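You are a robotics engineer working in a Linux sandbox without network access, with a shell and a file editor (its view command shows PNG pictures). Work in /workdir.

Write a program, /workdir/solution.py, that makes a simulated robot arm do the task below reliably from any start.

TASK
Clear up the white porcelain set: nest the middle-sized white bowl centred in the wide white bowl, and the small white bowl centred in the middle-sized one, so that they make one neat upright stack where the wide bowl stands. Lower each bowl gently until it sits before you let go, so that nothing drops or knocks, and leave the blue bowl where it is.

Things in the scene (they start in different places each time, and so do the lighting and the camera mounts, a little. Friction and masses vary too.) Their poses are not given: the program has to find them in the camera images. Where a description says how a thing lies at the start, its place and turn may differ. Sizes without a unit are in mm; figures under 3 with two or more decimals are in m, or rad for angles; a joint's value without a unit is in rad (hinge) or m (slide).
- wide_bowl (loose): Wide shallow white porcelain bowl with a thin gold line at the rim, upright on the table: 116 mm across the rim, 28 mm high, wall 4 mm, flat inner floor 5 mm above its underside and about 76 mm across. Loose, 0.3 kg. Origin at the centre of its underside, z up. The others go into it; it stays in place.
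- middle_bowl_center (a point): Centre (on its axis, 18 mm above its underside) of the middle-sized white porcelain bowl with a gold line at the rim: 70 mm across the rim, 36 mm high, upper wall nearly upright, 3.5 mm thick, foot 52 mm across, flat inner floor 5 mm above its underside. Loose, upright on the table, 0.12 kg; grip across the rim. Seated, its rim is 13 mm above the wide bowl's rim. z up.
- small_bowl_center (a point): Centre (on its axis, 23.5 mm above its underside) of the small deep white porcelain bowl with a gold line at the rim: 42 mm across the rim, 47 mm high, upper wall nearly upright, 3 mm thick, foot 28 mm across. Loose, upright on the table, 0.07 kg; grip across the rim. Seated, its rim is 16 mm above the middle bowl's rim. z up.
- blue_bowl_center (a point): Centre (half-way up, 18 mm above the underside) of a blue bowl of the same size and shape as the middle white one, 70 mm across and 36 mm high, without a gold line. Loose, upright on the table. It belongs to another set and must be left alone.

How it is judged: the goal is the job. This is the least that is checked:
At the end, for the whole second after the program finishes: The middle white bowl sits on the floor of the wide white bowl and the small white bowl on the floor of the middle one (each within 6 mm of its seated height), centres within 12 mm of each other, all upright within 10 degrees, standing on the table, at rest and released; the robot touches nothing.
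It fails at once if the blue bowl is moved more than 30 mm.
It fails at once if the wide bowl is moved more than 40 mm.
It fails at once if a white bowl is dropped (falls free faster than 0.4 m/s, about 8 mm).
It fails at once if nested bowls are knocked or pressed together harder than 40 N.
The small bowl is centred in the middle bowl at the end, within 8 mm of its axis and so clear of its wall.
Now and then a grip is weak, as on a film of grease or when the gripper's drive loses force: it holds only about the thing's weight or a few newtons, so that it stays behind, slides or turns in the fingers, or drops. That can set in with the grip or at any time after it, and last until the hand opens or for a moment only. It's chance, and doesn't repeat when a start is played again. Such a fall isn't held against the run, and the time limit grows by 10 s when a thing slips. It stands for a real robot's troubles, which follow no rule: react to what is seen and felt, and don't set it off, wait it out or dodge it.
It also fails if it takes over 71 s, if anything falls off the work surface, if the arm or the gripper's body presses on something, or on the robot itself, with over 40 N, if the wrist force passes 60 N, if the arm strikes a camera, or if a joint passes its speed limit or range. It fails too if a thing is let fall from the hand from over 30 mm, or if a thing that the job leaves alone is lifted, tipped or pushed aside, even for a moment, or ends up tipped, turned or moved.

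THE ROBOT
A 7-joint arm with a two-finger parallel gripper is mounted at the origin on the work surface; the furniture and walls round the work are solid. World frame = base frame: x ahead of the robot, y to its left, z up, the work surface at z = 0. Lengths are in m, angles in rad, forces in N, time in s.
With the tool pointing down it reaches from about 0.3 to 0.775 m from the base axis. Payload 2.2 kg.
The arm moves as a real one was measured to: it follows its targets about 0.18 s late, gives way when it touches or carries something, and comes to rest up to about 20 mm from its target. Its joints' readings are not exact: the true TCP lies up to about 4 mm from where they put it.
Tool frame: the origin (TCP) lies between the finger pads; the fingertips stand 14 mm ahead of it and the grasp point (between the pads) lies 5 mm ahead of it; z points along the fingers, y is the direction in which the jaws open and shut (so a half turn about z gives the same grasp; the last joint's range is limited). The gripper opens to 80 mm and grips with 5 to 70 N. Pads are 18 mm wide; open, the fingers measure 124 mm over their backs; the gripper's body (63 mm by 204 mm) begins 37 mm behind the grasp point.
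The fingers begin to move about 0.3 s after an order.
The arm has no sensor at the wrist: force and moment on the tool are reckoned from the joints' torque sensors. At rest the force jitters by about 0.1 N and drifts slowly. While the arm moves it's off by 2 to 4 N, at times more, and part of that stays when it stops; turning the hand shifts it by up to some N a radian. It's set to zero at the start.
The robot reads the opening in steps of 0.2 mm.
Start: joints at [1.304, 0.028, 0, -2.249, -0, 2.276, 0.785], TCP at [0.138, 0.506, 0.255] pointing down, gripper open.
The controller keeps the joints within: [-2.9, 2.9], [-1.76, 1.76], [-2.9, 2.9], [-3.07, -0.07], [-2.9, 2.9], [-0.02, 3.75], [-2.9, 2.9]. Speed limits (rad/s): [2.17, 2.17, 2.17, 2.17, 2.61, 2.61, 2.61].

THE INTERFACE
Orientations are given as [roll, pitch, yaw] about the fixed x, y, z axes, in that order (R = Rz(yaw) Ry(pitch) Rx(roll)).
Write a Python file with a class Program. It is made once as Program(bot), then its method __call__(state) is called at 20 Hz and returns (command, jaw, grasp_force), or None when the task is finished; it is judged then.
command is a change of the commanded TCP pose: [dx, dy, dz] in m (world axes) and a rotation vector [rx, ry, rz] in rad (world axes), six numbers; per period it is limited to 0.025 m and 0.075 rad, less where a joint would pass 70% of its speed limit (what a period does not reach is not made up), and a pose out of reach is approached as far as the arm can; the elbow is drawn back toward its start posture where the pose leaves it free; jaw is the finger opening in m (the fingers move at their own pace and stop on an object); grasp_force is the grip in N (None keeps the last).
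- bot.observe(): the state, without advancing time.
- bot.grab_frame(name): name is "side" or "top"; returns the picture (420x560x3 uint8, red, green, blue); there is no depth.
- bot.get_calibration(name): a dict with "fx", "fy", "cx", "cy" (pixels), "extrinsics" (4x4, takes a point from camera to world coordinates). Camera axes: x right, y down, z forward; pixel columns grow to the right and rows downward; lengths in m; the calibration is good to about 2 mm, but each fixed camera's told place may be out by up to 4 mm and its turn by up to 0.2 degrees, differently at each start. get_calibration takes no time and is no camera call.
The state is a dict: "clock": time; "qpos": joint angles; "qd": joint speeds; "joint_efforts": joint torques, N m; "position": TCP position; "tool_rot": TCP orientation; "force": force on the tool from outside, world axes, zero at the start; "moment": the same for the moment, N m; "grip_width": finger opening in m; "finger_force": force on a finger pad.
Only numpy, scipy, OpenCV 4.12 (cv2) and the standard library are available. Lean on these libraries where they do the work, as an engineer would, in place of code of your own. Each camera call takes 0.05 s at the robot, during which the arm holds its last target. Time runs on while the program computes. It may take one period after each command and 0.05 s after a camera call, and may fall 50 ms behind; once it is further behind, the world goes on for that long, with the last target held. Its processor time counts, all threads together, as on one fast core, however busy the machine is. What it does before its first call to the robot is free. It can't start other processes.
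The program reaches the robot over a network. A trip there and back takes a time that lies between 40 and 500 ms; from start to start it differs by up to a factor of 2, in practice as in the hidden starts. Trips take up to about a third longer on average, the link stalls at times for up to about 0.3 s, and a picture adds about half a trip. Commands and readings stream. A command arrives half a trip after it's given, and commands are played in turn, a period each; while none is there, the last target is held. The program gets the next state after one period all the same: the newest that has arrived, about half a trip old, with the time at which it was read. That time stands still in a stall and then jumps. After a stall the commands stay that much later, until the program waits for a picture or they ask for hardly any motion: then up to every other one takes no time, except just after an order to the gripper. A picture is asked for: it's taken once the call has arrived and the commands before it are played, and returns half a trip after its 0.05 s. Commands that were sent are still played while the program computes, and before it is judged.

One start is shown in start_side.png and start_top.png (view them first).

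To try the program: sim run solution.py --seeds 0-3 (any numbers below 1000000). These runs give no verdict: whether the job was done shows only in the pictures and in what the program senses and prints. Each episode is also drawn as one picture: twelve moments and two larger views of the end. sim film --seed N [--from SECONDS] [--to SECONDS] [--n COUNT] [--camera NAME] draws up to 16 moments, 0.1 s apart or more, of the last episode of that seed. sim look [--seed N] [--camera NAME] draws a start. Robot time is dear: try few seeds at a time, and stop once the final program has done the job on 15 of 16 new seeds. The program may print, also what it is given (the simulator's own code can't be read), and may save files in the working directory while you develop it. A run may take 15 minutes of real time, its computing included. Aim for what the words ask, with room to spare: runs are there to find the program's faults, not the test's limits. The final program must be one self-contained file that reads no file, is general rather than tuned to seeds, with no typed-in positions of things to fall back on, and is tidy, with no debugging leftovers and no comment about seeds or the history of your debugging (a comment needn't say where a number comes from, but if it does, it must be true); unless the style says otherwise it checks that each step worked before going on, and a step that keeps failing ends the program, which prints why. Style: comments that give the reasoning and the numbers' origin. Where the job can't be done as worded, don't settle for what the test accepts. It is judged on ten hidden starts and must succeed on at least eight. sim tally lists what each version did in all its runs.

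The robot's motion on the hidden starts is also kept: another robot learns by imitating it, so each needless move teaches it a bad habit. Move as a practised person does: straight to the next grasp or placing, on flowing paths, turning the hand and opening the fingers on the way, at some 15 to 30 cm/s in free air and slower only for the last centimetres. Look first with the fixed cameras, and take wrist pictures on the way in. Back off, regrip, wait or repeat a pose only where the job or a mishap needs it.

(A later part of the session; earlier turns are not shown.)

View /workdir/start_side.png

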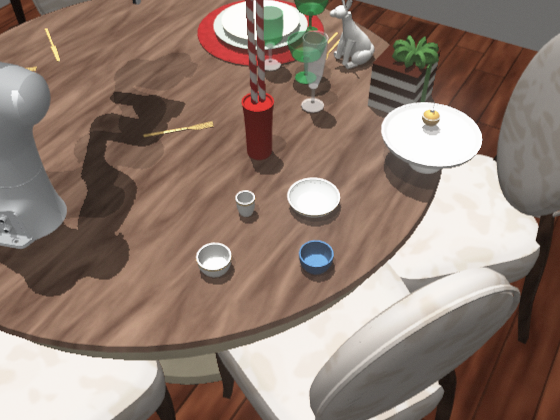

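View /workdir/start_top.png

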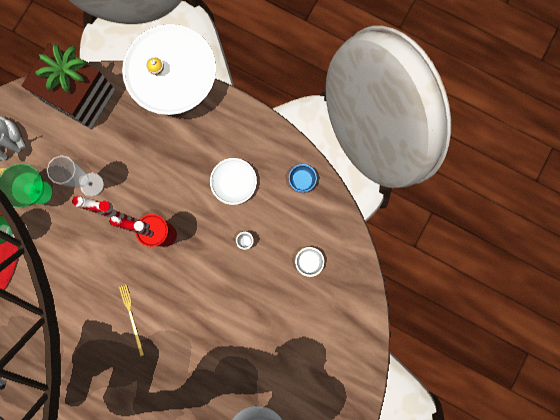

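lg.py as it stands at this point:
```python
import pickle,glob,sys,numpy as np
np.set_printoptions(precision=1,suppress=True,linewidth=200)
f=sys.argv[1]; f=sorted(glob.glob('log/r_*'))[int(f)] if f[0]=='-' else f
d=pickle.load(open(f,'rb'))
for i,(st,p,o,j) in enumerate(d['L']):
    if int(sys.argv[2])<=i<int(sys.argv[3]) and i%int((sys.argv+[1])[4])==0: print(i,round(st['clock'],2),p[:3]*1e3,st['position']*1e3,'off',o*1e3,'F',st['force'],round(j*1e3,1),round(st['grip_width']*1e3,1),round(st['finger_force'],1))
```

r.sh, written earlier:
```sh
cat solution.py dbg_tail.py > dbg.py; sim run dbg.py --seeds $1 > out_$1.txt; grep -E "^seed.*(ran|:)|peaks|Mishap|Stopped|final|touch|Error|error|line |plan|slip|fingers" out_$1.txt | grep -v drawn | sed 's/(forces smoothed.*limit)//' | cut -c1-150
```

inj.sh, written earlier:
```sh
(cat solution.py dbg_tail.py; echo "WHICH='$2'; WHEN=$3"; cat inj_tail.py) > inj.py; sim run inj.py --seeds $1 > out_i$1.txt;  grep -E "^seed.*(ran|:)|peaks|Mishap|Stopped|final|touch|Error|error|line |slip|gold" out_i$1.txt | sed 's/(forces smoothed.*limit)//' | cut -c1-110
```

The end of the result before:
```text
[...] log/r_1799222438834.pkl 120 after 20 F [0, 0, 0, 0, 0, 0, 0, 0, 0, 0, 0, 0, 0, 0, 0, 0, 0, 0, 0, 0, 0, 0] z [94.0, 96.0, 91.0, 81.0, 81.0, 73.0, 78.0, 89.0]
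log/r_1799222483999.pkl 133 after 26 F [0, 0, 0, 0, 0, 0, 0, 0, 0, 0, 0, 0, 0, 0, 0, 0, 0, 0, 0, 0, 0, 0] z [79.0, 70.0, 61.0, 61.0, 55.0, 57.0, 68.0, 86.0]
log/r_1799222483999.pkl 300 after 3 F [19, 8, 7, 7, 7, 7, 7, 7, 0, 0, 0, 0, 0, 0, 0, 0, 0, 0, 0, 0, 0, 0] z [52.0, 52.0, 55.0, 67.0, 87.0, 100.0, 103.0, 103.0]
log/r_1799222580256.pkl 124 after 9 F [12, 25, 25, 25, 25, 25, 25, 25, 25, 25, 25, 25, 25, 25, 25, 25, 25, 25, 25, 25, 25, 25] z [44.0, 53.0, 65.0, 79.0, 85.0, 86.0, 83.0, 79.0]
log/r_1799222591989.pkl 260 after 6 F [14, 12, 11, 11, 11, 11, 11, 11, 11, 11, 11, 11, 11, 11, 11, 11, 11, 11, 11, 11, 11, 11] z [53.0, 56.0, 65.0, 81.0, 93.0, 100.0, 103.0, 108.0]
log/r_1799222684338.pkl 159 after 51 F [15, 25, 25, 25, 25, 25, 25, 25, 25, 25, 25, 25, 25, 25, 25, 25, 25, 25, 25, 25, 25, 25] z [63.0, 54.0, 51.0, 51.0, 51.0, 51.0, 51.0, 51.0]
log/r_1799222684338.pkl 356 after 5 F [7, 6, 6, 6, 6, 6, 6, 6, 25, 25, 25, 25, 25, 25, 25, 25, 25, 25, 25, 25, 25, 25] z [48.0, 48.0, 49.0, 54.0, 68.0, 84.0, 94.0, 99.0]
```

```bash
cd /workdir; grep -A16 -E "seed 3[48]: ran" out_30-41.txt | cut -c1-140;  python3 lg.py log/r_1799222684338.pkl 128 180 2 | cut -c1-130; python3 lg.py log/r_1799222631153.pkl 126 185 2 | cut -c1-130
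```

```text
seed 34: ran (20.67 s, 0.28 s of it while the program computed)
  peaks (forces smoothed over 0.04 s; joint_speed as a share of its limit): {'wrist_N': 3.16, 'joint_speed': 0.55}
  printed:
    0.29 0 survey [3.8 5.5] [484.1 217. ] [877.6 186.3]
    0.29 0 plan [-10.0, -10.0, 25.0, 0.0] [ 16.  136.4]
    4.04 68 fingers 0.8
    4.04 68 shift [-1.7  6.9] [1.9 2.8] | err [-5.6  2.9  1.1] off [-3.1  0.5  4.7] F [ 0.9  1.2 -2.1] w 79.9
    5.04 88 entry | err [-3.6  2.4  9.1] off [ 1.8 -1.5  3.4] F [ 0.3  2.  -0.1] w 79.9
    5.18 91 down | err [-3.5 -2.5  7. ] off [ 2.2 -1.   3.1] F [1.4 3.4 0.2] w 79.9
    5.89 105 close | err [-0.4  2.6  4.9] off [ 2.7 -0.4  0.6] F [1.8 0.7 1. ] w 79.9
    6.69 121 closed | err [0.2 0.2 0. ] off [ 2.7 -0.4  0.6] F [ 1.7  2.4 -0.3] w 69.2
    8.54 158 near [ 676.4  138.4   47.5 -174.5  436.3] | err [-7.8 -0.5 25.1] off [ 3.4 -0.9  0.6] F [ 1.4  3.  -1.8] w 69.2
    9.33 174 touch 0.2 2.4 | err [0.9 0.4 2.3] off [ 2.2 -2.   0.6] F [-0.4  4.3  1.3] w 69.2
    10.12 182 released | err [ 1.3  0.2 -1.2] off [ 2.2 -2.   0.6] F [0.6 4.  1.3] w 79.2
    10.12 182 gold middle [679.1 144.1] 0.08
    10.12 182 shift2 [1.6 6.3] | err [ 1.3  0.2 -1.2] off [ 2.2 -2.   0.6] F [0.6 4.  1.3] w 79.2
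    10.12 182 plan [-10.0, -10.0, 20.0, 20.0] [14.8 84.4]
--
seed 38: ran (26.17 s, 0.72 s of it while the program computed)
  peaks (forces smoothed over 0.04 s; joint_speed as a share of its limit): {'wrist_N': 7.1, 'joint_speed': 0.52}
  printed:
    0.32 0 survey [ 2.5 -0.3] [489.9 224.5] [884.9 193.3]
    0.32 0 plan [0.0, 0.0, 0.0, 0.0] [ 45.6 259.4]
    4.98 81 fingers 0.72
    4.98 81 shift [1.1 5.3] [ 1.2 -0.1] | err [-2.5  5.8  2.3] off [0.3 2.4 3.8] F [-0.6  1.4  1.9] w 79.9
    5.23 86 entry | err [-1.9 12.  15.2] off [ 1.8 -2.3  2.6] F [-1.8  0.8  1.5] w 79.9
    5.23 86 down | err [-1.9 12.  15.2] off [ 1.8 -2.3  2.6] F [-1.8  0.8  1.5] w 79.9
    5.73 96 close | err [-1.4  0.   4.2] off [ 2.4 -2.3  2.5] F [-0.4  4.2  1.7] w 79.9
    6.33 108 closed | err [-1.7 -0.8 -0.1] off [ 2.4 -2.3  2.5] F [ 0.7  3.3 -0.8] w 68.8
    8.63 154 near [459.6  93.7  44.9   0.    0. ] | err [-0.2 -0.4 23.3] off [ 3.2 -2.   2.5] F [0.  0.9 0.5] w 68.8
    9.53 172 touch 6.1 3.7 | err [1.3 0.9 9.4] off [ 2.1 -2.9  2.5] F [-1.8  1.   4.1] w 67.6
    10.27 180 released | err [1.6 0.9 0.4] off [ 2.1 -2.9  2.5] F [-0.3  1.1  0.1] w 79.0
    10.27 180 gold middle [466.8  98.7] 0.119
    Mishap: the middle bowl isn't seen centred in the wide one
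    11.46 200 gold wide [0.  0.5] 88 | err [-2.5 -0.4  0.9] off [ 0.2 -4.2  1.3] F [ 2.8 -0.4 -0.6] w 79.9
128 7.33 [420.4 -82.3  84.8] [ 403.7 -175.5   76.6] off [ 2.6 -2.7  2.5] F [ 0.5  0.3 -2.1] 55.0 68.8 25.0
130 7.43 [426.  -57.4  85.6] [ 406.8 -156.7   78.2] off [ 2.6 -2.7  2.5] F [-0.3 -2.4 -0.9] 55.0 68.8 25.0
132 7.46 [431.5 -32.5  86. ] [ 407.8 -151.6   78.6] off [ 2.6 -2.7  2.5] F [-1.1 -2.4 -0.6] 55.0 68.8 25.0
134 7.63 [437.1  -7.6  86. ] [ 416.5 -109.8   81.4] off [ 2.6 -2.6  2.5] F [ 0.  -1.7  0.4] 55.0 68.8 25.0
136 7.66 [442.6  17.3  85.6] [ 417.9 -103.3   81.8] off [ 2.6 -2.6  2.5] F [-0.3 -1.3  0.4] 55.0 68.8 25.0
138 7.83 [448.1  42.1  84.8] [425.9 -65.8  83.4] off [ 2.6 -2.6  2.5] F [-0.8 -0.5 -0.2] 55.0 68.8 25.0
140 7.93 [453.   63.9  83.4] [428.9 -48.4  83.6] off [ 2.8 -2.4  2.5] F [-1.2 -1.2 -0.9] 55.0 68.8 25.0
142 8.03 [456.6  80.1  81.6] [433.8 -27.5  85. ] off [ 2.9 -2.2  2.5] F [ 0.1 -0.9 -1.1] 55.0 68.8 25.0
144 8.13 [459.   90.7  79.2] [439.4  -2.9  86.2] off [ 3.  -2.1  2.5] F [ 0.3 -0.5 -0.3] 55.0 68.8 25.0
146 8.23 [459.6  93.7  75.1] [444.9  23.1  86.6] off [ 3.1 -2.   2.5] F [-1.2 -1.5 -0.5] 55.0 68.8 25.0
148 8.32 [459.6  93.7  67.3] [449.5  46.3  86. ] off [ 3.2 -1.9  2.5] F [ 0.6 -0.7 -2.8] 55.0 68.8 25.0
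150 8.43 [459.6  93.7  61.1] [454.   69.6  84.3] off [ 3.3 -1.9  2.5] F [-0.5 -0.2 -1.4] 55.0 68.8 25.0
152 8.53 [459.6  93.7  56.6] [457.3  85.   81.8] off [ 3.2 -1.9  2.5] F [ 0.3  0.3 -0.9] 55.0 68.8 25.0
154 8.63 [459.6  93.7  53.8] [459.4  93.3  78.2] off [ 3.2 -2.   2.5] F [0.  0.9 0.5] 55.0 68.8 25.0
156 8.73 [459.6  93.7  51.6] [459.9  94.7  72.8] off [ 3.2 -2.   2.5] F [0.6 0.3 1.2] 55.0 68.8 25.0
158 8.83 [459.6  93.7  49.4] [459.4  94.5  66.1] off [ 3.2 -2.   2.5] F [-0.9  1.2  0.2] 55.0 68.8 25.0
160 8.93 [459.6  93.7  48.2] [459.3  94.4  59.8] off [ 3.3 -2.   2.5] F [-0.4  0.5  0.1] 55.0 67.6 25.0
162 9.03 [459.6  93.7  47. ] [459.2  94.3  54.5] off [ 3.4 -2.1  2.5] F [-0.2  1.  -0.5] 55.0 67.6 25.0
164 9.12 [459.6  93.7  45.8] [459.3  94.3  51.1] off [ 3.4 -2.3  2.5] F [-0.6  0.8  2.3] 55.0 67.6 25.0
166 9.23 [459.6  93.7  44.6] [460.5  94.5  51.2] off [ 2.7 -2.5  2.5] F [-0.8  1.1  0.5] 55.0 67.6 25.0
168 9.33 [459.6  93.7  43.4] [460.8  94.5  51.1] off [ 2.4 -2.7  2.5] F [-1.4  1.1  2.5] 55.0 67.6 25.0
170 9.43 [459.6  93.7  42.2] [460.9  94.5  51.1] off [ 2.3 -2.9  2.5] F [-1.6  1.   3.4] 55.0 67.6 25.0
172 9.53 [459.6  93.7  44.4] [461.   94.5  51. ] off [ 2.1 -2.9  2.5] F [-1.8  1.   4.1] 80.0 67.6 25.0
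174 9.63 [459.6  93.7  50. ] [461.1  94.6  51. ] off [ 2.1 -2.9  2.5] F [-2.1  0.8  5.1] 80.0 67.6 25.0
176 9.72 [459.6  93.7  50. ] [461.2  94.6  51. ] off [ 2.1 -2.9  2.5] F [-2.3  0.8  5.8] 80.0 67.6 25.0
178 9.83 [459.6  93.7  50. ] [461.4  94.6  51. ] off [ 2.1 -2.9  2.5] F [-2.7  0.9  6.8] 80.0 67.6 25.0
126 6.94 [471.2  13.1  63. ] [467.    9.8  43. ] off [ 2.5 -2.   0.6] F [ 1.6  2.1 -1. ] 55.0 69.2 25.0
128 7.03 [483.5  20.6  70.9] [467.2   9.9  43.1] off [ 2.3 -1.9  0.6] F [ 1.6  2.2 -1.3] 55.0 69.2 25.0
130 7.14 [502.3  32.1  77.4] [467.1  10.3  43.2] off [ 2.2 -1.9  0.6] F [ 1.6  1.6 -1.2] 55.0 69.2 25.0
132 7.23 [523.6  45.1  82. ] [466.7  11.   43.4] off [ 2.3 -1.9  0.6] F [ 1.1  1.4 -1.5] 55.0 69.2 25.0
134 7.33 [545.1  58.3  85.1] [467.3  10.6  46.3] off [ 2.5 -1.7  0.6] F [ 0.4  1.2 -1.7] 55.0 69.2 25.0
136 7.44 [566.8  71.5  87.1] [471.5  10.4  53.3] off [ 2.7 -1.4  0.6] F [-0.1  2.1 -1.8] 55.0 69.2 25.0
138 7.54 [588.4  84.7  88.2] [480.6  14.   61.6] off [ 3.  -1.   0.6] F [-1.5  1.3 -0.4] 55.0 69.2 25.0
140 7.64 [610.1  97.9  88.6] [496.2  22.6  70.8] off [ 3.2 -0.6  0.6] F [-0.9  1.7 -1.4] 55.0 69.2 25.0
142 7.73 [631.8 111.2  88.2] [514.1  34.5  79.8] off [ 3.5 -0.2  0.6] F [-0.6  2.4 -1.7] 55.0 69.2 25.0
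144 7.83 [650.8 122.8  86.9] [534.9  50.   87.3] off [ 3.5 -0.2  0.6] F [-0.5  2.4 -1.7] 55.0 69.2 25.0
146 7.94 [664.9 131.4  84.9] [557.7  67.3  91.6] off [ 3.5 -0.3  0.6] F [-1.3  2.5 -0.5] 55.0 69.2 25.0
148 8.04 [674.  137.   82.2] [578.7  82.4  92.9] off [ 3.5 -0.4  0.6] F [ 0.4  1.3 -1.9] 55.0 69.2 25.0
150 8.12 [676.4 138.4  77.7] [596.3  94.2  92.8] off [ 3.5 -0.5  0.6] F [ 0.   1.8 -1.1] 55.0 69.2 25.0
152 8.24 [676.4 138.4  69.8] [621.  109.6  91.7] off [ 3.5 -0.6  0.6] F [ 0.4  2.9 -0.5] 55.0 69.2 25.0
154 8.34 [676.4 138.4  63.7] [640.7 121.6  89.8] off [ 3.5 -0.7  0.6] F [ 1.1  3.5 -2.2] 55.0 69.2 25.0
156 8.43 [676.4 138.4  59.2] [655.7 130.6  87.1] off [ 3.5 -0.8  0.6] F [ 0.6  2.2 -0.5] 55.0 69.2 25.0
158 8.54 [676.4 138.4  56.4] [668.6 138.   82.6] off [ 3.4 -1.   0.6] F [ 1.4  3.  -1.8] 55.0 69.2 25.0
160 8.64 [676.4 138.4  54.2] [675.1 140.6  76.6] off [ 3.2 -1.3  0.6] F [ 0.6  3.5 -1.4] 55.0 69.2 25.0
162 8.74 [676.4 138.4  52. ] [677.3 140.6  68.7] off [ 2.8 -1.6  0.6] F [ 1.1  3.6 -1. ] 55.0 69.2 25.0
164 8.84 [676.4 138.4  50.8] [677.4 140.5  60.9] off [ 2.6 -2.   0.6] F [ 0.8  2.9 -0.8] 55.0 69.2 25.0
166 8.94 [676.4 138.4  49.6] [677.1 140.3  54.8] off [ 2.8 -2.1  0.6] F [ 0.1  2.8 -0.4] 55.0 69.2 25.0
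168 9.03 [676.4 138.4  48.4] [677.  139.8  51.4] off [ 2.8 -2.1  0.6] F [ 0.2  3.1 -0.2] 55.0 69.2 25.0
170 9.14 [676.4 138.4  47.2] [677.1 139.1  48.7] off [ 2.6 -1.9  0.6] F [-0.1  3.6 -0.4] 55.0 69.2 25.0
172 9.23 [676.4 138.4  46. ] [677.1 138.8  47.6] off [ 2.4 -1.9  0.6] F [-0.7  4.3  2.4] 55.0 69.2 25.0
174 9.33 [676.4 138.4  45.8] [677.3 138.9  47.7] off [ 2.2 -2.   0.6] F [-0.4  4.3  1.3] 80.0 69.2 25.0
176 9.43 [676.4 138.4  46.7] [677.3 138.9  47.6] off [ 2.2 -2.   0.6] F [-0.5  4.1  1.9] 80.0 69.2 25.0
178 9.54 [676.4 138.4  46.7] [677.4 138.9  47.6] off [ 2.2 -2.   0.6] F [-0.5  3.8  2.8] 80.0 69.2 25.0
180 9.64 [676.4 138.4  46.7] [677.5 139.   47.6] off [ 2.2 -2.   0.6] F [-0.6  3.6  3.5] 80.0 69.2 25.0
182 9.73 [676.4 138.4  47.5] [677.6 139.   47.6] off [ 1.9 -2.1  0.9] F [-0.6  3.6  4.1] 80.0 69.2 25.0
184 10.34 [676.4 138.4  54.3] [677.2 138.4  43.2] off [ 1.7 -2.   2.6] F [1.1 3.1 0.9] 80.0 79.9 0.0
```

```bash
cd /workdir && cat -n solution.py | sed -n 1,340p
```

```bash
cd /workdir && cat -n solution.py | sed -n 340,720p; cat dbg_tail.py r.sh inj.sh
```

```text
     1	"""Nest the middle white bowl in the wide one, and the small one in the middle one.
     2	
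     3	The bowls are found by their bright rims in the two fixed cameras. The jaws clear the middle
     4	bowl by only 5 mm a side, less than the errors of cameras and joint readings, so the side
     5	camera also measures the fingers just above that bowl. Each bowl is gripped across its rim,
     6	carried in a low arc and lowered until it is felt to sit. Its gold line then shows where it is.
     7	"""
     8	from collections import namedtuple
     9	
    10	import cv2
    11	import numpy as np
    12	from scipy.interpolate import make_interp_spline
    13	from scipy.spatial.transform import Rotation
    14	
    15	cv2.setNumThreads(1)
    16	
    17	DT = 0.05
    18	
    19	# Sizes from the task. `seat` is the height of the underside in the finished stack.
    20	Bowl = namedtuple("Bowl", "name radius height wall seat")
    21	WIDE = Bowl("wide", 0.058, 0.028, 0.004, 0.0)
    22	MIDDLE = Bowl("middle", 0.035, 0.036, 0.0035, 0.005)
    23	SMALL = Bowl("small", 0.021, 0.047, 0.003, 0.010)
    24	BLUE = Bowl("blue", 0.035, 0.036, 0.0035, 0.0)
    25	BELOW = {MIDDLE: WIDE, SMALL: MIDDLE}
    26	CENTRED = 0.0055  # a bowl further than this from the axis of the one below is set down again
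    27	
    28	TIP = 0.014          # fingertips ahead of the TCP
    29	OPENING = {MIDDLE: 0.080, SMALL: 0.064}
    30	GRIP_DEPTH = 0.010   # seated rims stand 13 and 16 mm above the one below, so the tips stay clear
    31	GRIP_FORCE = 25.0    # some twenty times the heavier bowl's weight
    32	HOVER = 0.028        # the straight way down to a grasp starts with the tips 18 mm above the rim
    33	SPEED = 0.26
    34	ACCELERATION = 0.7
    35	NEAR = 0.010         # a bowl can't slide further than the grip is deep, so it can't touch sooner
    36	NEAR_SPEED = 0.022
    37	TOUCH_SPEED = 0.012   # for the last 5 mm
    38	TOUCH_FORCE = 3.5    # in a slow descent the force reading wanders by about 1 N
    39	MAX_MISHAPS = 4
    40	LAST_START = 58.0    # moving a bowl takes up to about 10 of the 71 s
    41	
    42	# Furnishings beside the bowls, with sizes measured in the camera pictures.
    43	CUP_RADIUS, CUP_HEIGHT = 0.036, 0.135
    44	CANES = (0.042, 0.1, 0.39)  # a cone round the canes in the cup: top radius, flare, height
    45	STAND_RADIUS, STAND_HEIGHT = 0.113, 0.085
    46	DETOUR = np.array([-0.11, -0.30])  # from the cup to the Bezier point that leads the arm round it
    47	
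    48	# The Franka arm's modified Denavit-Hartenberg figures (a, d, alpha), the last for the tool,
    49	# and balls (x, y, z, radius) that cover forearm, wrist and gripper body in their links' frames.
    50	LINKS = [(0, 0.333, 0), (0, 0, -np.pi / 2), (0, 0.316, np.pi / 2), (0.0825, 0, np.pi / 2),
    51	         (-0.0825, 0.384, -np.pi / 2), (0, 0, np.pi / 2), (0.088, 0, np.pi / 2), (0, 0.2056, 0)]
    52	BALL_LINKS = [4, 4, 4, 4, 4, 6, 6, 7, 7, 7, 7]
    53	BALLS = np.array([(0, 0.082, 0, 0.05), (0, 0.08, -0.05, 0.042), (0, 0.072, -0.1, 0.036),
    54	                  (0, 0.06, -0.15, 0.04), (0, 0.02, -0.2, 0.055), (0, 0, 0, 0.05), (0, 0, 0.075, 0.046)]
    55	                 + [(0, y, -0.066, 0.034) for y in (-0.075, -0.025, 0.025, 0.075)])
    56	START_JOINTS = np.array([1.304, 0.028, 0, -2.249, 0, 2.276, 0.785])
    57	# Joint motion allowed in a period; past 70% of a speed limit the controller would drop some.
    58	JOINT_STEP = 0.55 * np.array([2.17] * 4 + [2.61] * 3) * DT
    59	LOOKOUT = np.array([0.42, -0.15, 0.32])  # here the arm hides no bowl from the side camera
    60	
    61	
    62	class Mishap(Exception):
    63	    """A step went wrong in a way that another attempt can mend."""
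    64	
    65	
    66	class Failure(Exception):
    67	    """The job can't go on."""
    68	
    69	
    70	# ---------------------------------------------------------------- vision
    71	
    72	class Camera:
    73	    def __init__(self, calibration):
    74	        c = calibration
    75	        pose = np.asarray(c["extrinsics"], float)
    76	        self.place = pose[:3, 3]
    77	        self.matrix = np.array([[c["fx"], 0, c["cx"]], [0, c["fy"], c["cy"]], [0, 0, 1]]) @ pose[:3, :3].T
    78	
    79	    def project(self, point):
    80	        pixel = self.matrix @ (point - self.place)
    81	        return pixel[:2] / pixel[2]
    82	
    83	    def on_level(self, pixels, z):
    84	        """The x, y at which the rays through pixels reach height z."""
    85	        pixels = np.asarray(pixels, float).reshape(-1, 2)
    86	        rays = np.c_[pixels, np.ones(len(pixels))] @ np.linalg.inv(self.matrix).T
    87	        return (self.place + rays * (z - self.place[2]) / rays[:, 2:])[:, :2]
    88	
    89	    def rectify(self, image, origin, column_step, row_step, size):
    90	        """Resample an image on the plane origin + column * column_step + row * row_step."""
    91	        homography = self.matrix @ np.c_[column_step, row_step, origin - self.place]
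    92	        return cv2.warpPerspective(image.astype(np.float32), homography, size,
    93	                                   flags=cv2.INTER_CUBIC | cv2.WARP_INVERSE_MAP)
    94	
    95	
    96	def fit_ring(camera, image, radius, z, guess, reach, inner=0.4, near_side=False):
    97	    """Best place within reach of guess for a level ring that is brighter than its two sides.
    98	
    99	    `inner` is the weight of the inside (0 fits the edge of a bright disc). Also returns the
   100	    brightness round the ring and 4 mm inside and outside it.
   101	    """
   102	    cell = max(0.0005, reach / 150)
   103	    radii = (radius + np.array([0, -0.004, 0.004])) / cell
   104	    half, span = int(radii[2] + 3), int(reach / cell)
   105	    origin = np.r_[guess - (half + span) * cell, z]
   106	    view = camera.rectify(image, origin, [cell, 0, 0], [0, cell, 0], (2 * (half + span) + 1,) * 2)
   107	
   108	    def used(angle):
   109	        x, y = camera.place[:2] - guess
   110	        return np.cos(angle - np.arctan2(y, x)) > (0.4 if near_side else -2)
   111	
   112	    y, x = np.mgrid[-half:half + 1, -half:half + 1]
   113	    rings = [np.exp(-((np.hypot(x, y) - r) / max(1, 0.001 / cell)) ** 2) * used(np.arctan2(y, x)) for r in radii]
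   114	    kernel = sum(weight * ring / ring.sum() for weight, ring in zip((1, -inner, inner - 1), rings))
   115	    best = np.array(cv2.minMaxLoc(cv2.matchTemplate(view, kernel.astype(np.float32), cv2.TM_CCORR))[3])
   116	    polar = cv2.warpPolar(view, (half, 72), (best + half).tolist(), half, cv2.INTER_LINEAR)
   117	    return guess + (best - span) * cell, polar[used(np.radians(np.arange(72) * 5))][:, radii.round().astype(int)].T
   118	
   119	
   120	def fit_rim(camera, picture, bowl, guess, reach):
   121	    """Place and contrast of the rim of a bowl on the table. Wood is darkest in blue."""
   122	    place, (rim, _, outside) = fit_ring(camera, picture[..., 2], bowl.radius - bowl.wall / 2,
   123	                                        bowl.height, guess, reach)
   124	    return place, np.percentile(rim - outside, 33)
   125	
   126	
   127	def find_gold_line(camera, picture, bowl, base, guess, reach):
   128	    """Place of an upright white bowl whose underside is at height base, or None.
   129	
   130	    The gold line runs 3.5 mm below the rim. Its near side shows in the side camera against
   131	    white porcelain, in sun or shade, also when the bowl is nested and the hand is over it.
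   132	    """
   133	    green, blue = picture[..., 1].astype(np.float32), picture[..., 2].astype(np.float32)
   134	    gold = np.clip((green - blue) / (green + 10), 0, 0.25)
   135	    for reach in (reach, 0.003):
   136	        guess, (line, inside, outside) = fit_ring(camera, gold, bowl.radius, base + bowl.height - 0.0035,
   137	                                                  guess, reach, inner=0.5, near_side=True)
   138	    # Most of a small arc fits onto the middle bowl's line, so nearly all of it has to show.
   139	    contrast = np.percentile(line - np.maximum(inside, outside), 20 if bowl is SMALL else 35)
   140	    note("gold", bowl.name, guess, round(float(contrast), 3))
   141	    return guess if contrast > 0.04 else None
   142	
   143	
   144	def find_bowls(camera, picture):
   145	    """The four bowls in the top picture: round patches, told apart by size and colour."""
   146	    hue, saturation, value = cv2.split(cv2.cvtColor(picture, cv2.COLOR_RGB2HSV))
   147	    white = (saturation < 60) & (value > 100)
   148	    blue = (hue > 95) & (hue < 120) & (saturation > 70)
   149	    found = {}
   150	    for bowl in (WIDE, MIDDLE, SMALL, BLUE):
   151	        mask = (blue if bowl is BLUE else white).astype(np.uint8)
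   152	        fits = []
   153	        for outline in cv2.findContours(mask, cv2.RETR_EXTERNAL, cv2.CHAIN_APPROX_NONE)[0]:
   154	            if len(outline) < 20:
   155	                continue
   156	            points = camera.on_level(outline, bowl.height).astype(np.float32)
   157	            centre, radius = cv2.minEnclosingCircle(points)
   158	            fill = cv2.contourArea(cv2.convexHull(points)) / (np.pi * radius ** 2)
   159	            if abs(radius - bowl.radius) < 0.005 and fill > 0.75:
   160	                fits.append(fit_rim(camera, picture, bowl, np.array(centre), 0.006))
   161	        found[bowl], contrast = max(fits, key=lambda fit: fit[1], default=(None, 0))
   162	        if contrast < 30:
   163	            raise Failure(f"the {bowl.name} bowl can't be seen")
   164	    return found
   165	
   166	
   167	def find_cup(camera, picture, near):
   168	    """The red cup's top is the nearest red patch that is much thicker than a cane."""
   169	    hue, saturation, value = cv2.split(cv2.cvtColor(picture, cv2.COLOR_RGB2HSV))
   170	    red = (((hue < 6) | (hue > 172)) & (saturation > 190) & (value > 130)).astype(np.uint8)
   171	    thick = camera.on_level(np.argwhere(cv2.distanceTransform(red, cv2.DIST_L2, 3) > 6)[:, ::-1], CUP_HEIGHT)
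   172	    if not len(thick):
   173	        raise Failure("the red cup can't be seen, so there is no telling how to keep clear of it")
   174	    guess = thick[np.argmin(np.linalg.norm(thick - near, axis=1))]
   175	    redness = picture[..., 0] - picture[..., 1].astype(np.float32)
   176	    return fit_ring(camera, redness, CUP_RADIUS - 0.002, CUP_HEIGHT, guess, 0.035, inner=0)[0]
   177	
   178	
   179	def finger_shift(camera, picture, state):
   180	    """How far from the joint readings' place the side camera sees the fingertips, as x, y.
   181	
   182	    Each fingertip shows a black pad 8 mm thick beside a light strip. That pair, and its end
   183	    at the tip, stands out against any background. None if it isn't seen.
   184	    """
   185	    cell, reach, above, below = 0.0005, 30, 12, 8
   186	    tool = Rotation.from_euler("xyz", state["tool_rot"]).as_matrix()
   187	    sight = state["position"] - camera.place
   188	    tip = state["position"] + TIP * tool[:, 2] - 0.009 * tool[:, 0] * np.sign(tool[:, 0] @ sight)
   189	    down = np.cross(sight, tool[:, 1])
   190	    down *= -np.sign(down[2]) / np.linalg.norm(down)
   191	    brightness = np.log(picture[..., 2] + 10.0)  # ratios are the same in light and shade
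   192	    kernel = np.outer(np.r_[np.ones(above), -np.ones(below)], np.r_[-np.ones(8), np.ones(8)]) / (above * 8)
   193	    scores = []
   194	    for side in (1, -1):
   195	        outward = side * tool[:, 1] * cell
   196	        edge = tip + side * tool[:, 1] * (state["grip_width"] / 2 + 0.008)
   197	        origin = edge - outward * (reach + 7.5) - down * cell * (reach + above - 0.5)
   198	        view = camera.rectify(brightness, origin, outward, down * cell, (2 * reach + 16, 2 * reach + above + below))
   199	        scores.append(cv2.matchTemplate(view, kernel.astype(np.float32), cv2.TM_CCORR)[:, ::side])
   200	    # The two tips may be seen a few millimetres apart in height.
   201	    lenient = [cv2.dilate(score, np.ones((7, 1))) for score in scores]
   202	    _, contrast, _, (column, row) = cv2.minMaxLoc((np.minimum(*lenient) + sum(lenient)) / 3)
   203	    note("fingers", round(contrast, 2))
   204	    if contrast < 0.25:
   205	        return None
   206	    rows = slice(max(row - 4, 0), row + 5)
   207	    row = rows.start + np.mean([np.argmax(score[rows, column]) for score in scores])
   208	    seen = tip + cell * ((column - reach) * tool[:, 1] + (row - reach) * down)
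   209	    return camera.on_level(camera.project(seen), tip[2])[0] - tip[:2]
   210	
   211	
   212	# ---------------------------------------------------------------- poses and paths
   213	# A pose is [x, y, z, turn, lean]. At turn 0 the jaws shut along x, in full view of the side
   214	# camera. Lean tips the hand about the jaws' line, which leaves the grip as it is and takes
   215	# the wrist to the right, away from the canes.
   216	
   217	POSE_SCALE = np.array([1, 1, 1, 0.15, 0.35])  # in timing, the length that a radian counts as
   218	Plan = namedtuple("Plan", "arrival grasp stack_turn speed room")
   219	
   220	
   221	def orientation(pose):
   222	    turn, lean = pose[..., 3], pose[..., 4]
   223	    return Rotation.from_euler("xyz", np.stack([np.full_like(turn, np.pi), -lean, np.pi / 2 + turn], -1))
   224	
   225	
   226	def raised(pose, height):
   227	    return pose + [0, 0, height, 0, 0]
   228	
   229	
   230	def axes(turn):
   231	    """Level unit vectors along the jaws' line and across it."""
   232	    cos, sin = np.cos(turn), np.sin(turn)
   233	    return np.stack([cos, sin], -1), np.stack([-sin, cos], -1)
   234	
   235	
   236	def finger_gap(place, turns, opening, centre, radius):
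   237	    """Gap, seen from above, between the open fingers (22 mm thick and as wide) and a bowl."""
   238	    along, across = axes(turns)
   239	    return np.hypot(np.maximum(abs(along @ (centre - place)) - opening / 2 - 0.022, 0),
   240	                    np.maximum(abs(across @ (centre - place)) - 0.011, 0)) - radius
   241	
   242	
   243	def link_frames(joints):
   244	    """The frames of the seven links and of the tool, for a batch of joint vectors."""
   245	    frames, frame = [], np.eye(4)
   246	    for (a, d, alpha), angle in zip(LINKS, np.c_[joints, np.full(len(joints), -np.pi / 4)].T):
   247	        cos, sin = np.cos(alpha), np.sin(alpha)
   248	        link = np.array([[1, 0, 0, a], [0, cos, -sin, -d * sin], [0, sin, cos, d * cos], [0, 0, 0, 1]])
   249	        joint = np.tile(np.eye(4), (len(joints), 1, 1))
   250	        joint[:, 0, 0] = joint[:, 1, 1] = np.cos(angle)
   251	        joint[:, 1, 0], joint[:, 0, 1] = np.sin(angle), -np.sin(angle)
   252	        frame = frame @ link @ joint
   253	        frames.append(frame)
   254	    return np.array(frames)
   255	
   256	
   257	def jacobians(frames):
   258	    spins, pivots = frames[:7, :, :3, 2], frames[:7, :, :3, 3]
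   259	    return np.concatenate([np.cross(spins, frames[7, :, :3, 3] - pivots), spins], -1).transpose(1, 2, 0)
   260	
   261	
   262	def joint_move(joints, frames, poses, periods=1):
   263	    """The joint motion with which the controller goes to poses, for a batch of arms.
   264	
   265	    It takes the least motion, and draws the elbow back by 2.5% a period (fitted to readings).
   266	    """
   267	    tool, jacobian = frames[7], jacobians(frames)
   268	    twist = np.cross(tool[:, :3, :3], orientation(poses).as_matrix(), axis=1).sum(2) / 2
   269	    pull = 0.025 * periods * (START_JOINTS - joints) * [0, 1, 1, 1, 1, 1, 0]
   270	    wanted = np.c_[poses[:, :3] - tool[:, :3, 3], twist][..., None] - jacobian @ pull[..., None]
   271	    return pull + (jacobian.mT @ np.linalg.solve(jacobian @ jacobian.mT, wanted))[..., 0]
   272	
   273	
   274	def preview(joints, poses, periods, obstacles):
   275	    """For a batch of moves (poses[time, move]): least gap to the obstacles, and peak joint speed.
   276	
   277	    Where the forearm ends up depends on the way there, so each move is played through.
   278	    """
   279	    joints = np.tile(joints, (poses.shape[1], 1))
   280	    least, peak = np.inf, 0
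   281	    for pose in poses:
   282	        frames = link_frames(joints)
   283	        balls = np.einsum("bnij,bj->bni", frames[BALL_LINKS, :, :3], np.c_[BALLS[:, :3], np.ones(len(BALLS))])
   284	        for centre, radius, flare, height in obstacles:
   285	            level = np.minimum(balls[..., 2], height)
   286	            aside = np.linalg.norm(balls[..., :2] - centre, axis=-1) - radius - flare * (level - height)
   287	            gap = np.hypot(np.maximum(aside, 0), balls[..., 2] - level) - BALLS[:, 3:]
   288	            least = np.minimum(least, gap.min(0))
   289	        move = joint_move(joints, frames, pose, periods)
   290	        peak = np.maximum(peak, (abs(move) / JOINT_STEP / periods).max(1))
   291	        joints = joints + move
   292	    return least, peak
   293	
   294	
   295	def arc(start, end, rise=0.0, drop=0.0, peak=0.0, via=None):
   296	    """Poses straight up by rise, over in a Bezier curve drawn toward height peak, straight down by drop."""
   297	    u = np.linspace(0, 1, 120)[:, None]
   298	    s = u * u * (3 - 2 * u)
   299	    curve = start + (end - start) * s
   300	    if via is not None:
   301	        curve[:, :2] = (1 - s) ** 2 * start[:2] + 2 * s * (1 - s) * via + s * s * end[:2]
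   302	    z0, z1 = start[2] + rise, end[2] + drop
   303	    curve[:, 2:3] = ((1 - u) ** 3 * z0 + 3 * u * (1 - u) ** 2 * max(peak, z0)
   304	                     + 3 * u * u * (1 - u) * max(peak, z1) + u ** 3 * z1)
   305	    return np.vstack([np.linspace(start, curve[0], 30)[:-1], curve, np.linspace(curve[-1], end, 30)[1:]])
   306	
   307	
   308	def timed(path, end_speed=0.0, top_speed=SPEED):
   309	    """One pose a period along a path, within the limits of speed and acceleration."""
   310	    path = path[np.r_[True, np.linalg.norm(np.diff(path * POSE_SCALE, axis=0), axis=1) > 1e-6]]
   311	    if len(path) < 3:
   312	        return path[-1:]
   313	    steps = np.diff(path * POSE_SCALE, axis=0)
   314	    length = np.linalg.norm(steps, axis=1)
   315	    bend = np.linalg.norm(np.diff(steps / length[:, None], axis=0), axis=1) / (length[1:] + length[:-1]) * 2
   316	    speed = np.r_[0, np.clip(np.sqrt(ACCELERATION / (bend + 1e-9)), 0.05, top_speed), end_speed]
   317	    speed[:-1] = np.minimum(speed[:-1], 0.035 + 3 * np.cumsum(length[::-1])[::-1])  # easy in the last centimetres
   318	    for i in range(len(length)):
   319	        speed[i + 1] = min(speed[i + 1], np.sqrt(speed[i] ** 2 + 2 * ACCELERATION * length[i]))
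   320	    for i in reversed(range(len(length))):
   321	        speed[i] = min(speed[i], np.sqrt(speed[i + 1] ** 2 + 2 * ACCELERATION * length[i]))
   322	    time = np.r_[0, np.cumsum(2 * length / (speed[1:] + speed[:-1]))]
   323	    ticks = np.linspace(0, time[-1], int(np.ceil(time[-1] / DT)) + 1)[1:]
   324	    return make_interp_spline(time, path, k=1)(ticks)
   325	
   326	
   327	# ---------------------------------------------------------------- arm
   328	
   329	class Arm:
   330	    """Turns wanted poses into commands, making up for the arm's sag and friction.
   331	
   332	    Joint friction keeps the arm several millimetres from its target, on a side that changes
   333	    whenever a joint reverses. That part is predicted. What remains shows on comparing the
   334	    readings with the command of one delay ago, and is added to the next commands.
   335	    """
   336	    # Friction (N m) and stiffness, at the joints and at the tool, fitted to recorded moves.
   337	    FRICTION = np.array([0.25, 1.0, 0.25, 2.3, 0.7, 0.7, 0.7])
   338	    JOINT_STIFFNESS = 30 * np.eye(7)
   339	    TOOL_STIFFNESS = np.diag([750] * 3 + [15] * 3)
   340	    LEAD = 2  # periods of the arm's own lag that are bridged by extrapolating its speed
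```

```text
   340	    LEAD = 2  # periods of the arm's own lag that are bridged by extrapolating its speed
   341	
   342	    def __init__(self, state):
   343	        self.state = state
   344	        self.pose = np.r_[state["position"], state["tool_rot"][2] - np.pi / 2, 0]
   345	        self.joints = np.array([state["qpos"]])  # of the wanted pose, not of the lagging readings
   346	        self.jaw = OPENING[MIDDLE]
   347	        self.sliding = np.zeros(7)  # the way each joint last went, from -1 to 1
   348	        self.drag = np.zeros(3)
   349	        self.offset = np.array([0.002, -0.002, 0.0027])  # the constant part of the same fit
   350	        self.velocity = np.zeros(3)
   351	        self.fresh = False
   352	        self.sent = [self.pose] * 40
   353	        self.delays = []
   354	        self.backlog = 0.0  # periods by which a stall of the link may have put the commands behind
   355	
   356	    @property
   357	    def delay(self):
   358	        """Periods from a command to its reading: the network's trip and the arm's 0.18 s."""
   359	        return int(round(np.median(self.delays))) if len(self.delays) > 5 else 8
   360	
   361	    @property
   362	    def error(self):
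   363	        return self.state["position"] - self.pose[:3]
   364	
   365	    def read(self, state):
   366	        elapsed = state["clock"] - self.state["clock"]
   367	        self.fresh = elapsed > 0.01
   368	        if self.fresh:
   369	            self.velocity = (state["position"] - self.state["position"]) / elapsed
   370	            if elapsed > 2.5 * DT:
   371	                self.backlog = min(self.backlog + elapsed / DT - 1, 10)
   372	            if np.linalg.norm(self.velocity) > 0.14 and not self.backlog:
   373	                recent = np.array(self.sent[:-26:-1])[:, :3]
   374	                self.delays.append(1 + np.argmin(np.linalg.norm(recent - state["position"], axis=1)))
   375	        self.state = state
   376	
   377	    def held(self, state):
   378	        """Take in a state read after the arm held its target for a camera call."""
   379	        self.sent += [self.sent[-1]] * int(round((state["clock"] - self.state["clock"]) / DT))
   380	        self.state, self.backlog = state, 0.0
   381	
   382	    def pace(self, pose):
   383	        """The share of the way to a pose that the joints can go in one period."""
   384	        move = joint_move(self.joints, link_frames(self.joints), pose[None])
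   385	        return 1 / np.clip((abs(move) / JOINT_STEP).max(), 1, 5)
   386	
   387	    def step(self, pose, correct):
   388	        """The order for one period; `correct` says along which axes the hand is free to be corrected."""
   389	        if self.fresh:
   390	            due = np.mean(self.sent[self.LEAD - self.delay - 1:][:3], axis=0)[:3]
   391	            seen = due - self.state["position"] - self.velocity * self.LEAD * DT
   392	            # At speed, a small error in the delay would pass for an offset, so little is learnt.
   393	            then = self.sent[-self.delay - 2 - round(self.backlog):][:self.LEAD + 5 + round(self.backlog)]
   394	            speed = abs(np.diff(then, axis=0) * POSE_SCALE).max(0) / DT
   395	            speed = speed[:3] + 0.3 * np.linalg.norm(speed)
   396	            gain = 0.25 * np.array(correct) / (1 + (speed / 0.04) ** 2)
   397	            self.offset = np.clip(self.offset + gain * (seen - self.offset), -0.025, 0.025)
   398	        if np.linalg.norm((pose - self.pose) * POSE_SCALE) < 0.0005:  # the link catches up in lulls
   399	            self.backlog = max(self.backlog - 0.5, 0.0)
   400	        target = pose + np.r_[self.offset, 0, 0]
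   401	        frames = link_frames(self.joints)
   402	        move, jacobian = joint_move(self.joints, frames, pose[None]), jacobians(frames)[0]
   403	        if np.any(correct):
   404	            self.sliding = np.clip(self.sliding + move[0] / 0.002, -1, 1)
   405	        stiffness = self.JOINT_STIFFNESS + jacobian.T @ self.TOOL_STIFFNESS @ jacobian
   406	        more_drag = 0.5 * (jacobian[:3] @ np.linalg.solve(stiffness, self.FRICTION * self.sliding) - self.drag)
   407	        command = np.r_[(target - self.sent[-1])[:3] + more_drag,
   408	                        (orientation(pose) * orientation(self.pose).inv()).as_rotvec()]
   409	        self.sent.append(target)
   410	        self.pose, self.joints, self.drag = pose, self.joints + move, self.drag + more_drag
   411	        return command, self.jaw, GRIP_FORCE
   412	
   413	
   414	# ---------------------------------------------------------------- the job
   415	
   416	class Program:
   417	    """The steps are generators that yield one order a period."""
   418	
   419	    def __init__(self, bot):
   420	        self.bot = bot
   421	        self.top, self.side = (Camera(bot.get_calibration(name)) for name in ("top", "side"))
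   422	        self.arm = None
   423	        self.where = {}          # each bowl's underside, as the side camera sees it
   424	        self.shift = None        # the side camera's x, y less the arm's
   425	        self.guard = None        # checked every period; raises a Mishap
   426	        self.clear_height = 0.0  # the hand goes straight up to here before it moves sideways
   427	        self.steps = self.job()
   428	
   429	    def __call__(self, state):
   430	        self.arm = self.arm or Arm(state)
   431	        self.arm.read(state)
   432	        try:
   433	            return next(self.steps, None)
   434	        except Failure as reason:
   435	            print("Stopped:", reason)
   436	            return None
   437	
   438	    def job(self):
   439	        self.survey()
   440	        for _ in range(MAX_MISHAPS + 1):
   441	            try:
   442	                for bowl in (MIDDLE, SMALL):
   443	                    if not self.nested(bowl):
   444	                        if self.arm.state["clock"] > LAST_START:
   445	                            raise Failure(f"no time is left for the {bowl.name} bowl")
   446	                        turn = yield from self.pick(bowl)
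   447	                        yield from self.place(bowl, turn)
   448	            except Mishap as mishap:
   449	                print("Mishap:", mishap)
   450	                self.guard, self.arm.jaw = None, OPENING[bowl]
   451	                if self.arm.state["finger_force"] > 1:
   452	                    yield from self.open_fingers(bowl)
   453	            yield from self.inspect()
   454	            if self.nested(MIDDLE) and self.nested(SMALL):
   455	                print("The three white bowls are stacked.")
   456	                return
   457	        raise Failure("the stack isn't finished after repeated attempts")
   458	
   459	    # ------------------------------------------------------------ looking
   460	
   461	    def picture(self, name):
   462	        picture = self.bot.grab_frame(name)
   463	        self.arm.held(self.bot.observe())
   464	        return picture
   465	
   466	    def survey(self):
   467	        """Find the bowls, and the furnishings that the arm has to keep clear of."""
   468	        top, side = self.picture("top"), self.picture("side")
   469	        found = find_bowls(self.top, top)
   470	        apart = np.median([fit_rim(self.side, side, bowl, place, 0.018)[0] - place
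   471	                           for bowl, place in found.items()], axis=0)
   472	        self.where = {bowl: np.r_[place + apart, 0.0] for bowl, place in found.items()}
   473	        self.shift = apart / 2  # until the fingers are seen, both cameras are trusted alike
   474	        self.cup = find_cup(self.top, top, found[WIDE])
   475	        stand = fit_ring(self.top, top[..., 2], STAND_RADIUS - 0.002, STAND_HEIGHT, found[WIDE], 0.5, inner=0)[0]
   476	        note("survey", apart, self.cup, stand)
   477	        self.obstacles = [(self.cup, CUP_RADIUS, 0, CUP_HEIGHT), (self.cup, *CANES),
   478	                          (stand, STAND_RADIUS, 0, STAND_HEIGHT + 0.005)]
   479	
   480	    def target(self, bowl):
   481	        return self.where[bowl][:2] - self.shift
   482	
   483	    def apart(self, bowl, other):
   484	        return np.linalg.norm((self.where[bowl] - self.where[other])[:2])
   485	
   486	    def nested(self, bowl):
   487	        return self.apart(bowl, BELOW[bowl]) < CENTRED
   488	
   489	    def locate(self, picture, bowl, anywhere):
   490	        """Look for a white bowl in the one below it, where it last was, and if need be anywhere."""
   491	        below, last = BELOW[bowl], self.where[bowl]
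   492	        searches = [(self.where[below][2] + bowl.seat - below.seat, self.where[below][:2], below.radius - bowl.radius),
   493	                    (last[2], last[:2], 0.015)]
   494	        if anywhere:
   495	            searches.append((0.0, (last + self.where[WIDE])[:2] / 2, 0.3))
   496	        for base, guess, reach in searches:
   497	            place = find_gold_line(self.side, picture, bowl, base, guess, reach)
   498	            if place is not None:
   499	                self.where[bowl] = np.r_[place, base]
   500	                return True
   501	        return False
   502	
   503	    def inspect(self):
   504	        """Lift the open hand clear and see where the white bowls are, from further off if it hides one."""
   505	        arm = self.arm
   506	        height = SMALL.seat + SMALL.height + TIP + 0.03
   507	        for goal in (np.r_[arm.pose[:2], max(arm.pose[2], height)], LOOKOUT):
   508	            yield from self.follow(timed(arc(arm.pose, np.r_[goal, arm.pose[3:]])))
   509	            yield from self.settle()
   510	            picture = self.picture("side")
   511	            place, contrast = fit_rim(self.side, picture, WIDE, self.where[WIDE][:2], 0.02)
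   512	            note("gold wide", place - self.where[WIDE][:2], round(float(contrast)))
   513	            if contrast > 30:
   514	                self.where[WIDE][:2] = place
   515	            missing = [bowl.name for bowl in (MIDDLE, SMALL) if not self.locate(picture, bowl, True)]
   516	            if not missing:
   517	                return
   518	        raise Failure(f"the {missing[0]} bowl isn't to be seen standing upright")
   519	
   520	    # ------------------------------------------------------------ planning
   521	
   522	    def route(self, start, end, rise, drop, hang, reach, bowls):
   523	        """The lowest arc on which what hangs below the TCP passes 8 mm over every rim within reach."""
   524	        # From the start pose, beyond the canes, the way in is on the base's side of them.
   525	        # The further right it ends, the more it has to bow out to keep 0.33 m from the base.
   526	        via = self.cup + DETOUR - [0.35 * min(end[1], 0), 0] if start[1] > self.cup[1] else None
   527	        for peak in end[2] + drop + np.arange(0.015, 0.07, 0.005):
   528	            path = arc(start, end, rise, drop, peak, via)
   529	            over = path[29:-29]
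   530	            if not any(((np.linalg.norm(over[:, :2] - self.target(b), axis=1) < b.radius + reach)
   531	                        & (over[:, 2] - hang < self.where[b][2] + b.height + 0.008)).any() for b in bowls):
   532	                break
   533	        return path
   534	
   535	    def hover(self, grasp):
   536	        """Just above a grasp, with the fingertips in good view of the side camera.
   537	
   538	        They are measured well only nearly square to it, and the gripper's body hides them
   539	        when they point within about 20 degrees of the line of sight.
   540	        """
   541	        hover = raised(grasp, HOVER)
   542	        hover[..., 3] = np.clip(grasp[..., 3], *np.radians([-10, 10]))
   543	        sight = grasp[..., :3] - self.side.place
   544	        elevation = np.arctan2(-sight[..., 2], (sight[..., :2] * axes(hover[..., 3])[1]).sum(-1))
   545	        hover[..., 4] = np.clip(np.radians(68) - elevation, 0, grasp[..., 4])
   546	        return hover
   547	
   548	    def approach(self, bowl, end):
   549	        """The way to a grasp; for the middle bowl, to where the picture of the fingers is taken."""
   550	        start, drop = self.arm.pose, 0.003 if bowl is MIDDLE else HOVER
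   551	        return self.route(start, end, max(0.0, self.clear_height - start[2]), drop, TIP, 0.06, self.where)
   552	
   553	    def carry(self, bowl, start, seat):
   554	        """The way from a grasp to just above the seat, the last part straight down from above the rim."""
   555	        below, hang, near = BELOW[bowl], seat[2] - bowl.seat, raised(seat, NEAR)
   556	        if self.apart(bowl, below) < below.radius - bowl.radius:  # already inside, only off centre
   557	            return arc(start, near, NEAR / 2, 0, near[2] + 0.004)
   558	        drop = below.seat + below.height + 0.009 + hang - near[2]
   559	        others = [b for b in self.where if b is not bowl]
   560	        return self.route(start, near, 0.01, drop, hang, bowl.radius + 0.008, others)
   561	
   562	    def plan(self, bowl, speed):
   563	        """Choose the approach's end, the grasp and the turn at the stack: as plain as keeps all clear.
   564	
   565	        The lean has to be the same at both ends, to set the bowl down upright.
   566	        """
   567	        place, base = self.target(bowl), self.where[bowl][2]
   568	        turns = np.radians([-40, -25, -10, 0, 10, 25, 40])
   569	        # Close to the base, leaning on the way in would whirl the forearm round: it may wait.
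   570	        timing = (1, 0) if bowl is MIDDLE else (1,)
   571	        pick, put, lean, early = (a.ravel() for a in np.meshgrid(turns, turns, np.radians(np.arange(0, 26, 5)), timing))
   572	        # Leaning, a corner of the 18 mm wide fingertip is lowest.
   573	        hang = bowl.height - GRIP_DEPTH + TIP * np.cos(lean) + 0.009 * np.sin(lean)
   574	        grasps = np.c_[np.tile(place, (len(pick), 1)), base + hang, pick, lean]
   575	        seats = np.c_[np.tile(self.target(WIDE), (len(pick), 1)), bowl.seat + hang, put, lean]
   576	
   577	        def variants(path, first, last, speed=SPEED):
   578	            """A path, every third period, with each candidate's turn and lean."""
   579	            poses = timed(path, top_speed=speed)[::-3][::-1]
   580	            way = np.cumsum(np.linalg.norm(np.diff(np.r_[path[:1], poses][:, :2], axis=0), axis=1) + 1e-4)
   581	            angles = first[..., 3:] + (way / way[-1])[:, None, None] * (last[:, 3:] - first[..., 3:])
   582	            return np.concatenate([np.repeat(poses[:, None, :3], len(pick), 1), angles], -1)
   583	
   584	        plain = np.argmin(abs(pick) + abs(put) + lean)
   585	        arrivals = self.hover(grasps) if bowl is MIDDLE else grasps.copy()
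   586	        arrivals[:, 4] *= early
   587	        poses = np.concatenate([variants(self.approach(bowl, arrivals[plain]), self.arm.pose, arrivals, speed),
   588	                                np.linspace(arrivals, grasps, 9),
   589	                                variants(self.carry(bowl, grasps[plain], seats[plain]), grasps, seats),
   590	                                np.linspace(seats, raised(seats, 0.05), 14)])
   591	        room, haste = preview(self.arm.joints[0], poses, 3, self.obstacles)
   592	        fingers = np.min([finger_gap(place, pick, OPENING[bowl], self.target(b), b.radius)
   593	                          for b in self.where if self.apart(b, bowl) > max(b.radius, bowl.radius)], axis=0)
   594	        # In metres of room given up: 15 degrees of turning or 5 of lean are worth about 1 mm.
   595	        effort = (0.003 * (abs(pick - self.arm.pose[3]) + abs(put - pick)) + 0.002 * abs(put)
   596	                  + 0.012 * lean + 0.002 * (1 - early) + 0.02 * np.maximum(haste - 1.7, 0))
   597	        if bowl is MIDDLE:
   598	            effort += 0.004 * abs(pick) + 0.01 * abs(pick - arrivals[:, 3])
   599	        best = np.argmax(np.minimum(room, 0.02) + np.minimum(fingers, 0.01) - effort)
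   600	        note("plan", np.degrees([pick[best], put[best], lean[best], arrivals[best, 4]]).round().tolist(), np.array([room[best], fingers[best]]))
   601	        return Plan(arrivals[best], grasps[best], put[best], speed, room[best])
   602	
   603	    # ------------------------------------------------------------ moving
   604	
   605	    def follow(self, poses, correct=(1, 1, 1)):
   606	        """Play poses a period each, or more slowly where a joint would be too fast."""
   607	        path = make_interp_spline(np.arange(len(poses) + 1), np.vstack([self.arm.pose, poses]), k=1)
   608	        at = 0
   609	        while at < len(poses):
   610	            at = min(at + self.arm.pace(path(min(at + 1, len(poses)))), len(poses))
   611	            yield self.arm.step(path(at), correct)
   612	            if self.guard:
   613	                self.guard()
   614	
   615	    def wait(self, done, limit, correct=(1, 1, 1)):
   616	        """Hold the pose until done(), or for limit seconds; says whether it was done."""
   617	        deadline = self.arm.state["clock"] + limit
   618	        while not done():
   619	            if self.arm.state["clock"] > deadline:
   620	                return False
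   621	            yield from self.follow([self.arm.pose], correct)
   622	        return True
   623	
   624	    def settle(self):
   625	        """Wait until the arm is slow enough to be at rest when a picture is taken, a trip later."""
   626	        arm = self.arm
   627	        yield from self.wait(lambda: np.linalg.norm(arm.error) < 0.015 and np.linalg.norm(arm.velocity) < 0.04, 1.5)
   628	
   629	    def pick(self, bowl):
   630	        """Grip a bowl across its rim. Returns the turn at which to set it down."""
   631	        arm = self.arm
   632	        opening = OPENING[bowl]
   633	        plan = self.plan(bowl, SPEED)
   634	        if plan.room < 0.01:  # at a slower pace the elbow swings out less
   635	            plan = max(plan, self.plan(bowl, 0.16), key=lambda p: p.room + 0.04 * p.speed)
   636	        grasp = plan.grasp
   637	        poses = timed(self.approach(bowl, plan.arrival), top_speed=plan.speed)
   638	        # The fingers open wider only once they are out of the stack.
   639	        out = np.argmax(poses[:, 2] >= self.clear_height - 0.005) + 1
   640	        yield from self.follow(poses[:out])
   641	        arm.jaw, poses = opening, poses[out:]
   642	        if bowl is MIDDLE:
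   643	            yield from self.follow(poses)
   644	            yield from self.settle()
   645	            yield from self.wait(lambda: arm.state["grip_width"] > opening - 0.002, 1.0)
   646	            shift = finger_shift(self.side, self.picture("side"), arm.state)
   647	            note("shift", shift, self.shift)
   648	            if shift is not None:
   649	                self.shift = shift
   650	            grasp[:2] = self.target(bowl)
   651	            poses = timed(arc(arm.pose, grasp, drop=GRIP_DEPTH + 0.007))
   652	
   653	        entry = np.count_nonzero(np.maximum.accumulate(poses[::-1, 2]) > grasp[2] + GRIP_DEPTH + 0.004)
   654	        yield from self.follow(poses[:entry])
   655	        note("entry")
   656	        if bowl is MIDDLE:  # the tips pass the rim only with the hand well within the 5 mm to spare
   657	            along = axes(grasp[3])[0]
   658	            yield from self.wait(lambda: abs((arm.error + 0.15 * arm.velocity)[:2] @ along) < 0.0025, 2.0)
   659	        note("down")
   660	        free = arm.state["force"][2]
   661	
   662	        def tips_free():
   663	            if arm.state["finger_force"] > 2.5 or arm.state["force"][2] > free + 8:
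   664	                raise Mishap(f"a fingertip came down on the {bowl.name} bowl")
   665	
   666	        self.guard = tips_free
   667	        yield from self.follow(poses[entry:])
   668	        # The fingers start 0.3 s after the order, by when the hand has gone the last few millimetres.
   669	        if not (yield from self.wait(lambda: (abs(arm.error) < 0.005).all(), 2.0)):
   670	            raise Mishap(f"the hand didn't get to the {bowl.name} bowl")
   671	        self.guard = None
   672	        note("close")
   673	        yield from self.grip(bowl)
   674	        return plan.stack_turn
   675	
   676	    def grip(self, bowl):
   677	        """Close the fingers on the rim; if the grip feels weak, open them and close them afresh."""
   678	        arm, offset, diameter = self.arm, self.arm.offset, 2 * bowl.radius
   679	        for _ in range(3):
   680	            arm.jaw = diameter - 0.015
   681	            yield from self.wait(lambda: arm.state["grip_width"] < diameter + 0.001, 1.6)
   682	            firm = yield from self.wait(lambda: arm.state["finger_force"] > GRIP_FORCE / 2, 0.3)
   683	            arm.offset = offset  # what it took to nudge the arm at rest is no guide to the next move
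   684	            note("closed")
   685	            if abs(arm.state["grip_width"] - diameter) > 0.005:
   686	                break
   687	            if firm:
   688	                return
   689	            yield from self.open_fingers(bowl)
   690	        raise Mishap(f"no firm grip on the {bowl.name} bowl")
   691	
   692	    def open_fingers(self, bowl):
   693	        arm = self.arm
   694	        arm.jaw = OPENING[bowl]
   695	        if not (yield from self.wait(lambda: arm.state["grip_width"] > 2 * bowl.radius + 0.001, 2.0, correct=0)):
   696	            raise Failure("the fingers don't open")
   697	
   698	    def place(self, bowl, turn):
   699	        """Carry the gripped bowl to the stack, lower it until it sits, and let go."""
   700	        arm, below = self.arm, BELOW[bowl]
   701	        here, width = arm.state["position"], arm.state["grip_width"]
   702	        # The jaws centre the bowl along their line only; across it, it is held as it stood.
   703	        aside = (self.target(bowl) - here[:2]) @ axes(arm.pose[3])[1]
   704	        seat = np.r_[self.target(below) - aside * axes(turn)[1],
   705	                     bowl.seat + here[2] - self.where[bowl][2], turn, arm.pose[4]]
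   706	
   707	        def still_held():
   708	            if arm.state["grip_width"] < width - 0.005:
   709	                raise Mishap(f"the {bowl.name} bowl slipped out of the fingers")
   710	
   711	        self.guard = still_held
   712	        yield from self.follow(timed(self.carry(bowl, arm.pose, seat), NEAR_SPEED), correct=(1, 1, 0))
   713	        note("near", seat)
   714	        yield from self.touch_down(bowl, seat[2])
   715	        self.guard = None
   716	
   717	        # Take the pressure off, or the hand would sink as the fingers open.
   718	        arm.jaw = OPENING[bowl]
   719	        rest = raised(arm.pose, arm.error[2] - 0.001)
   720	        yield from self.follow(np.linspace(arm.pose, rest, 4)[1:], correct=0)

import pickle, time as _t
np.set_printoptions(precision=1,suppress=True,linewidth=200)
_P=Program
def note(*a):
    s=Program.me
    print(round(s.arm.state['clock'],2),len(s.L),*[x*1e3 if isinstance(x,np.ndarray) else x for x in a],*(() if a[0] in('gold','plan','fingers','survey') else ('| err',s.arm.error*1e3,'off',s.arm.offset*1e3,'F',s.arm.state['force'],'w',round(s.arm.state['grip_width']*1e3,1))))
class Program(_P):
    def __init__(s,bot):
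        s.L=[]; s.pics=[]; Program.me=s; super().__init__(bot)
    def picture(s,n):
        im=super().picture(n); s.pics.append(dict(n=n,im=im,st=dict(s.arm.state),k=len(s.L),where={b.name:v.copy() for b,v in s.where.items()})); return im
    def __call__(s,st):
        r=super().__call__(st)
        s.L.append((dict(st),s.arm.pose.copy(),s.arm.offset.copy(),s.arm.jaw))
        if r is None:
            fn='log/r_%d.pkl'%int(_t.time()*1000); print(fn,'delay',s.arm.delay,'final',(s.where[MIDDLE]-s.where[WIDE])*1e3,(s.where[SMALL]-s.where[MIDDLE])*1e3)
            pickle.dump(dict(L=s.L,pics=s.pics,cal={n:s.bot.get_calibration(n) for n in('top','side')}),open(fn,'wb'))
        return r
cat solution.py dbg_tail.py > dbg.py; sim run dbg.py --seeds $1 > out_$1.txt; grep -E "^seed.*(ran|:)|peaks|Mishap|Stopped|final|Error|error|line |slip" out_$1.txt | grep -v drawn | sed 's/(forces smoothed.*limit)//' | cut -c1-150
(cat solution.py dbg_tail.py; echo "WHICH='$2'; WHEN=$3"; cat inj_tail.py) > inj.py; sim run inj.py --seeds $1 > out_i$1.txt;  grep -E "^seed.*(ran|:)|peaks|Mishap|Stopped|final|touch|Error|error|line |slip|gold" out_i$1.txt | sed 's/(forces smoothed.*limit)//' | cut -c1-110
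```

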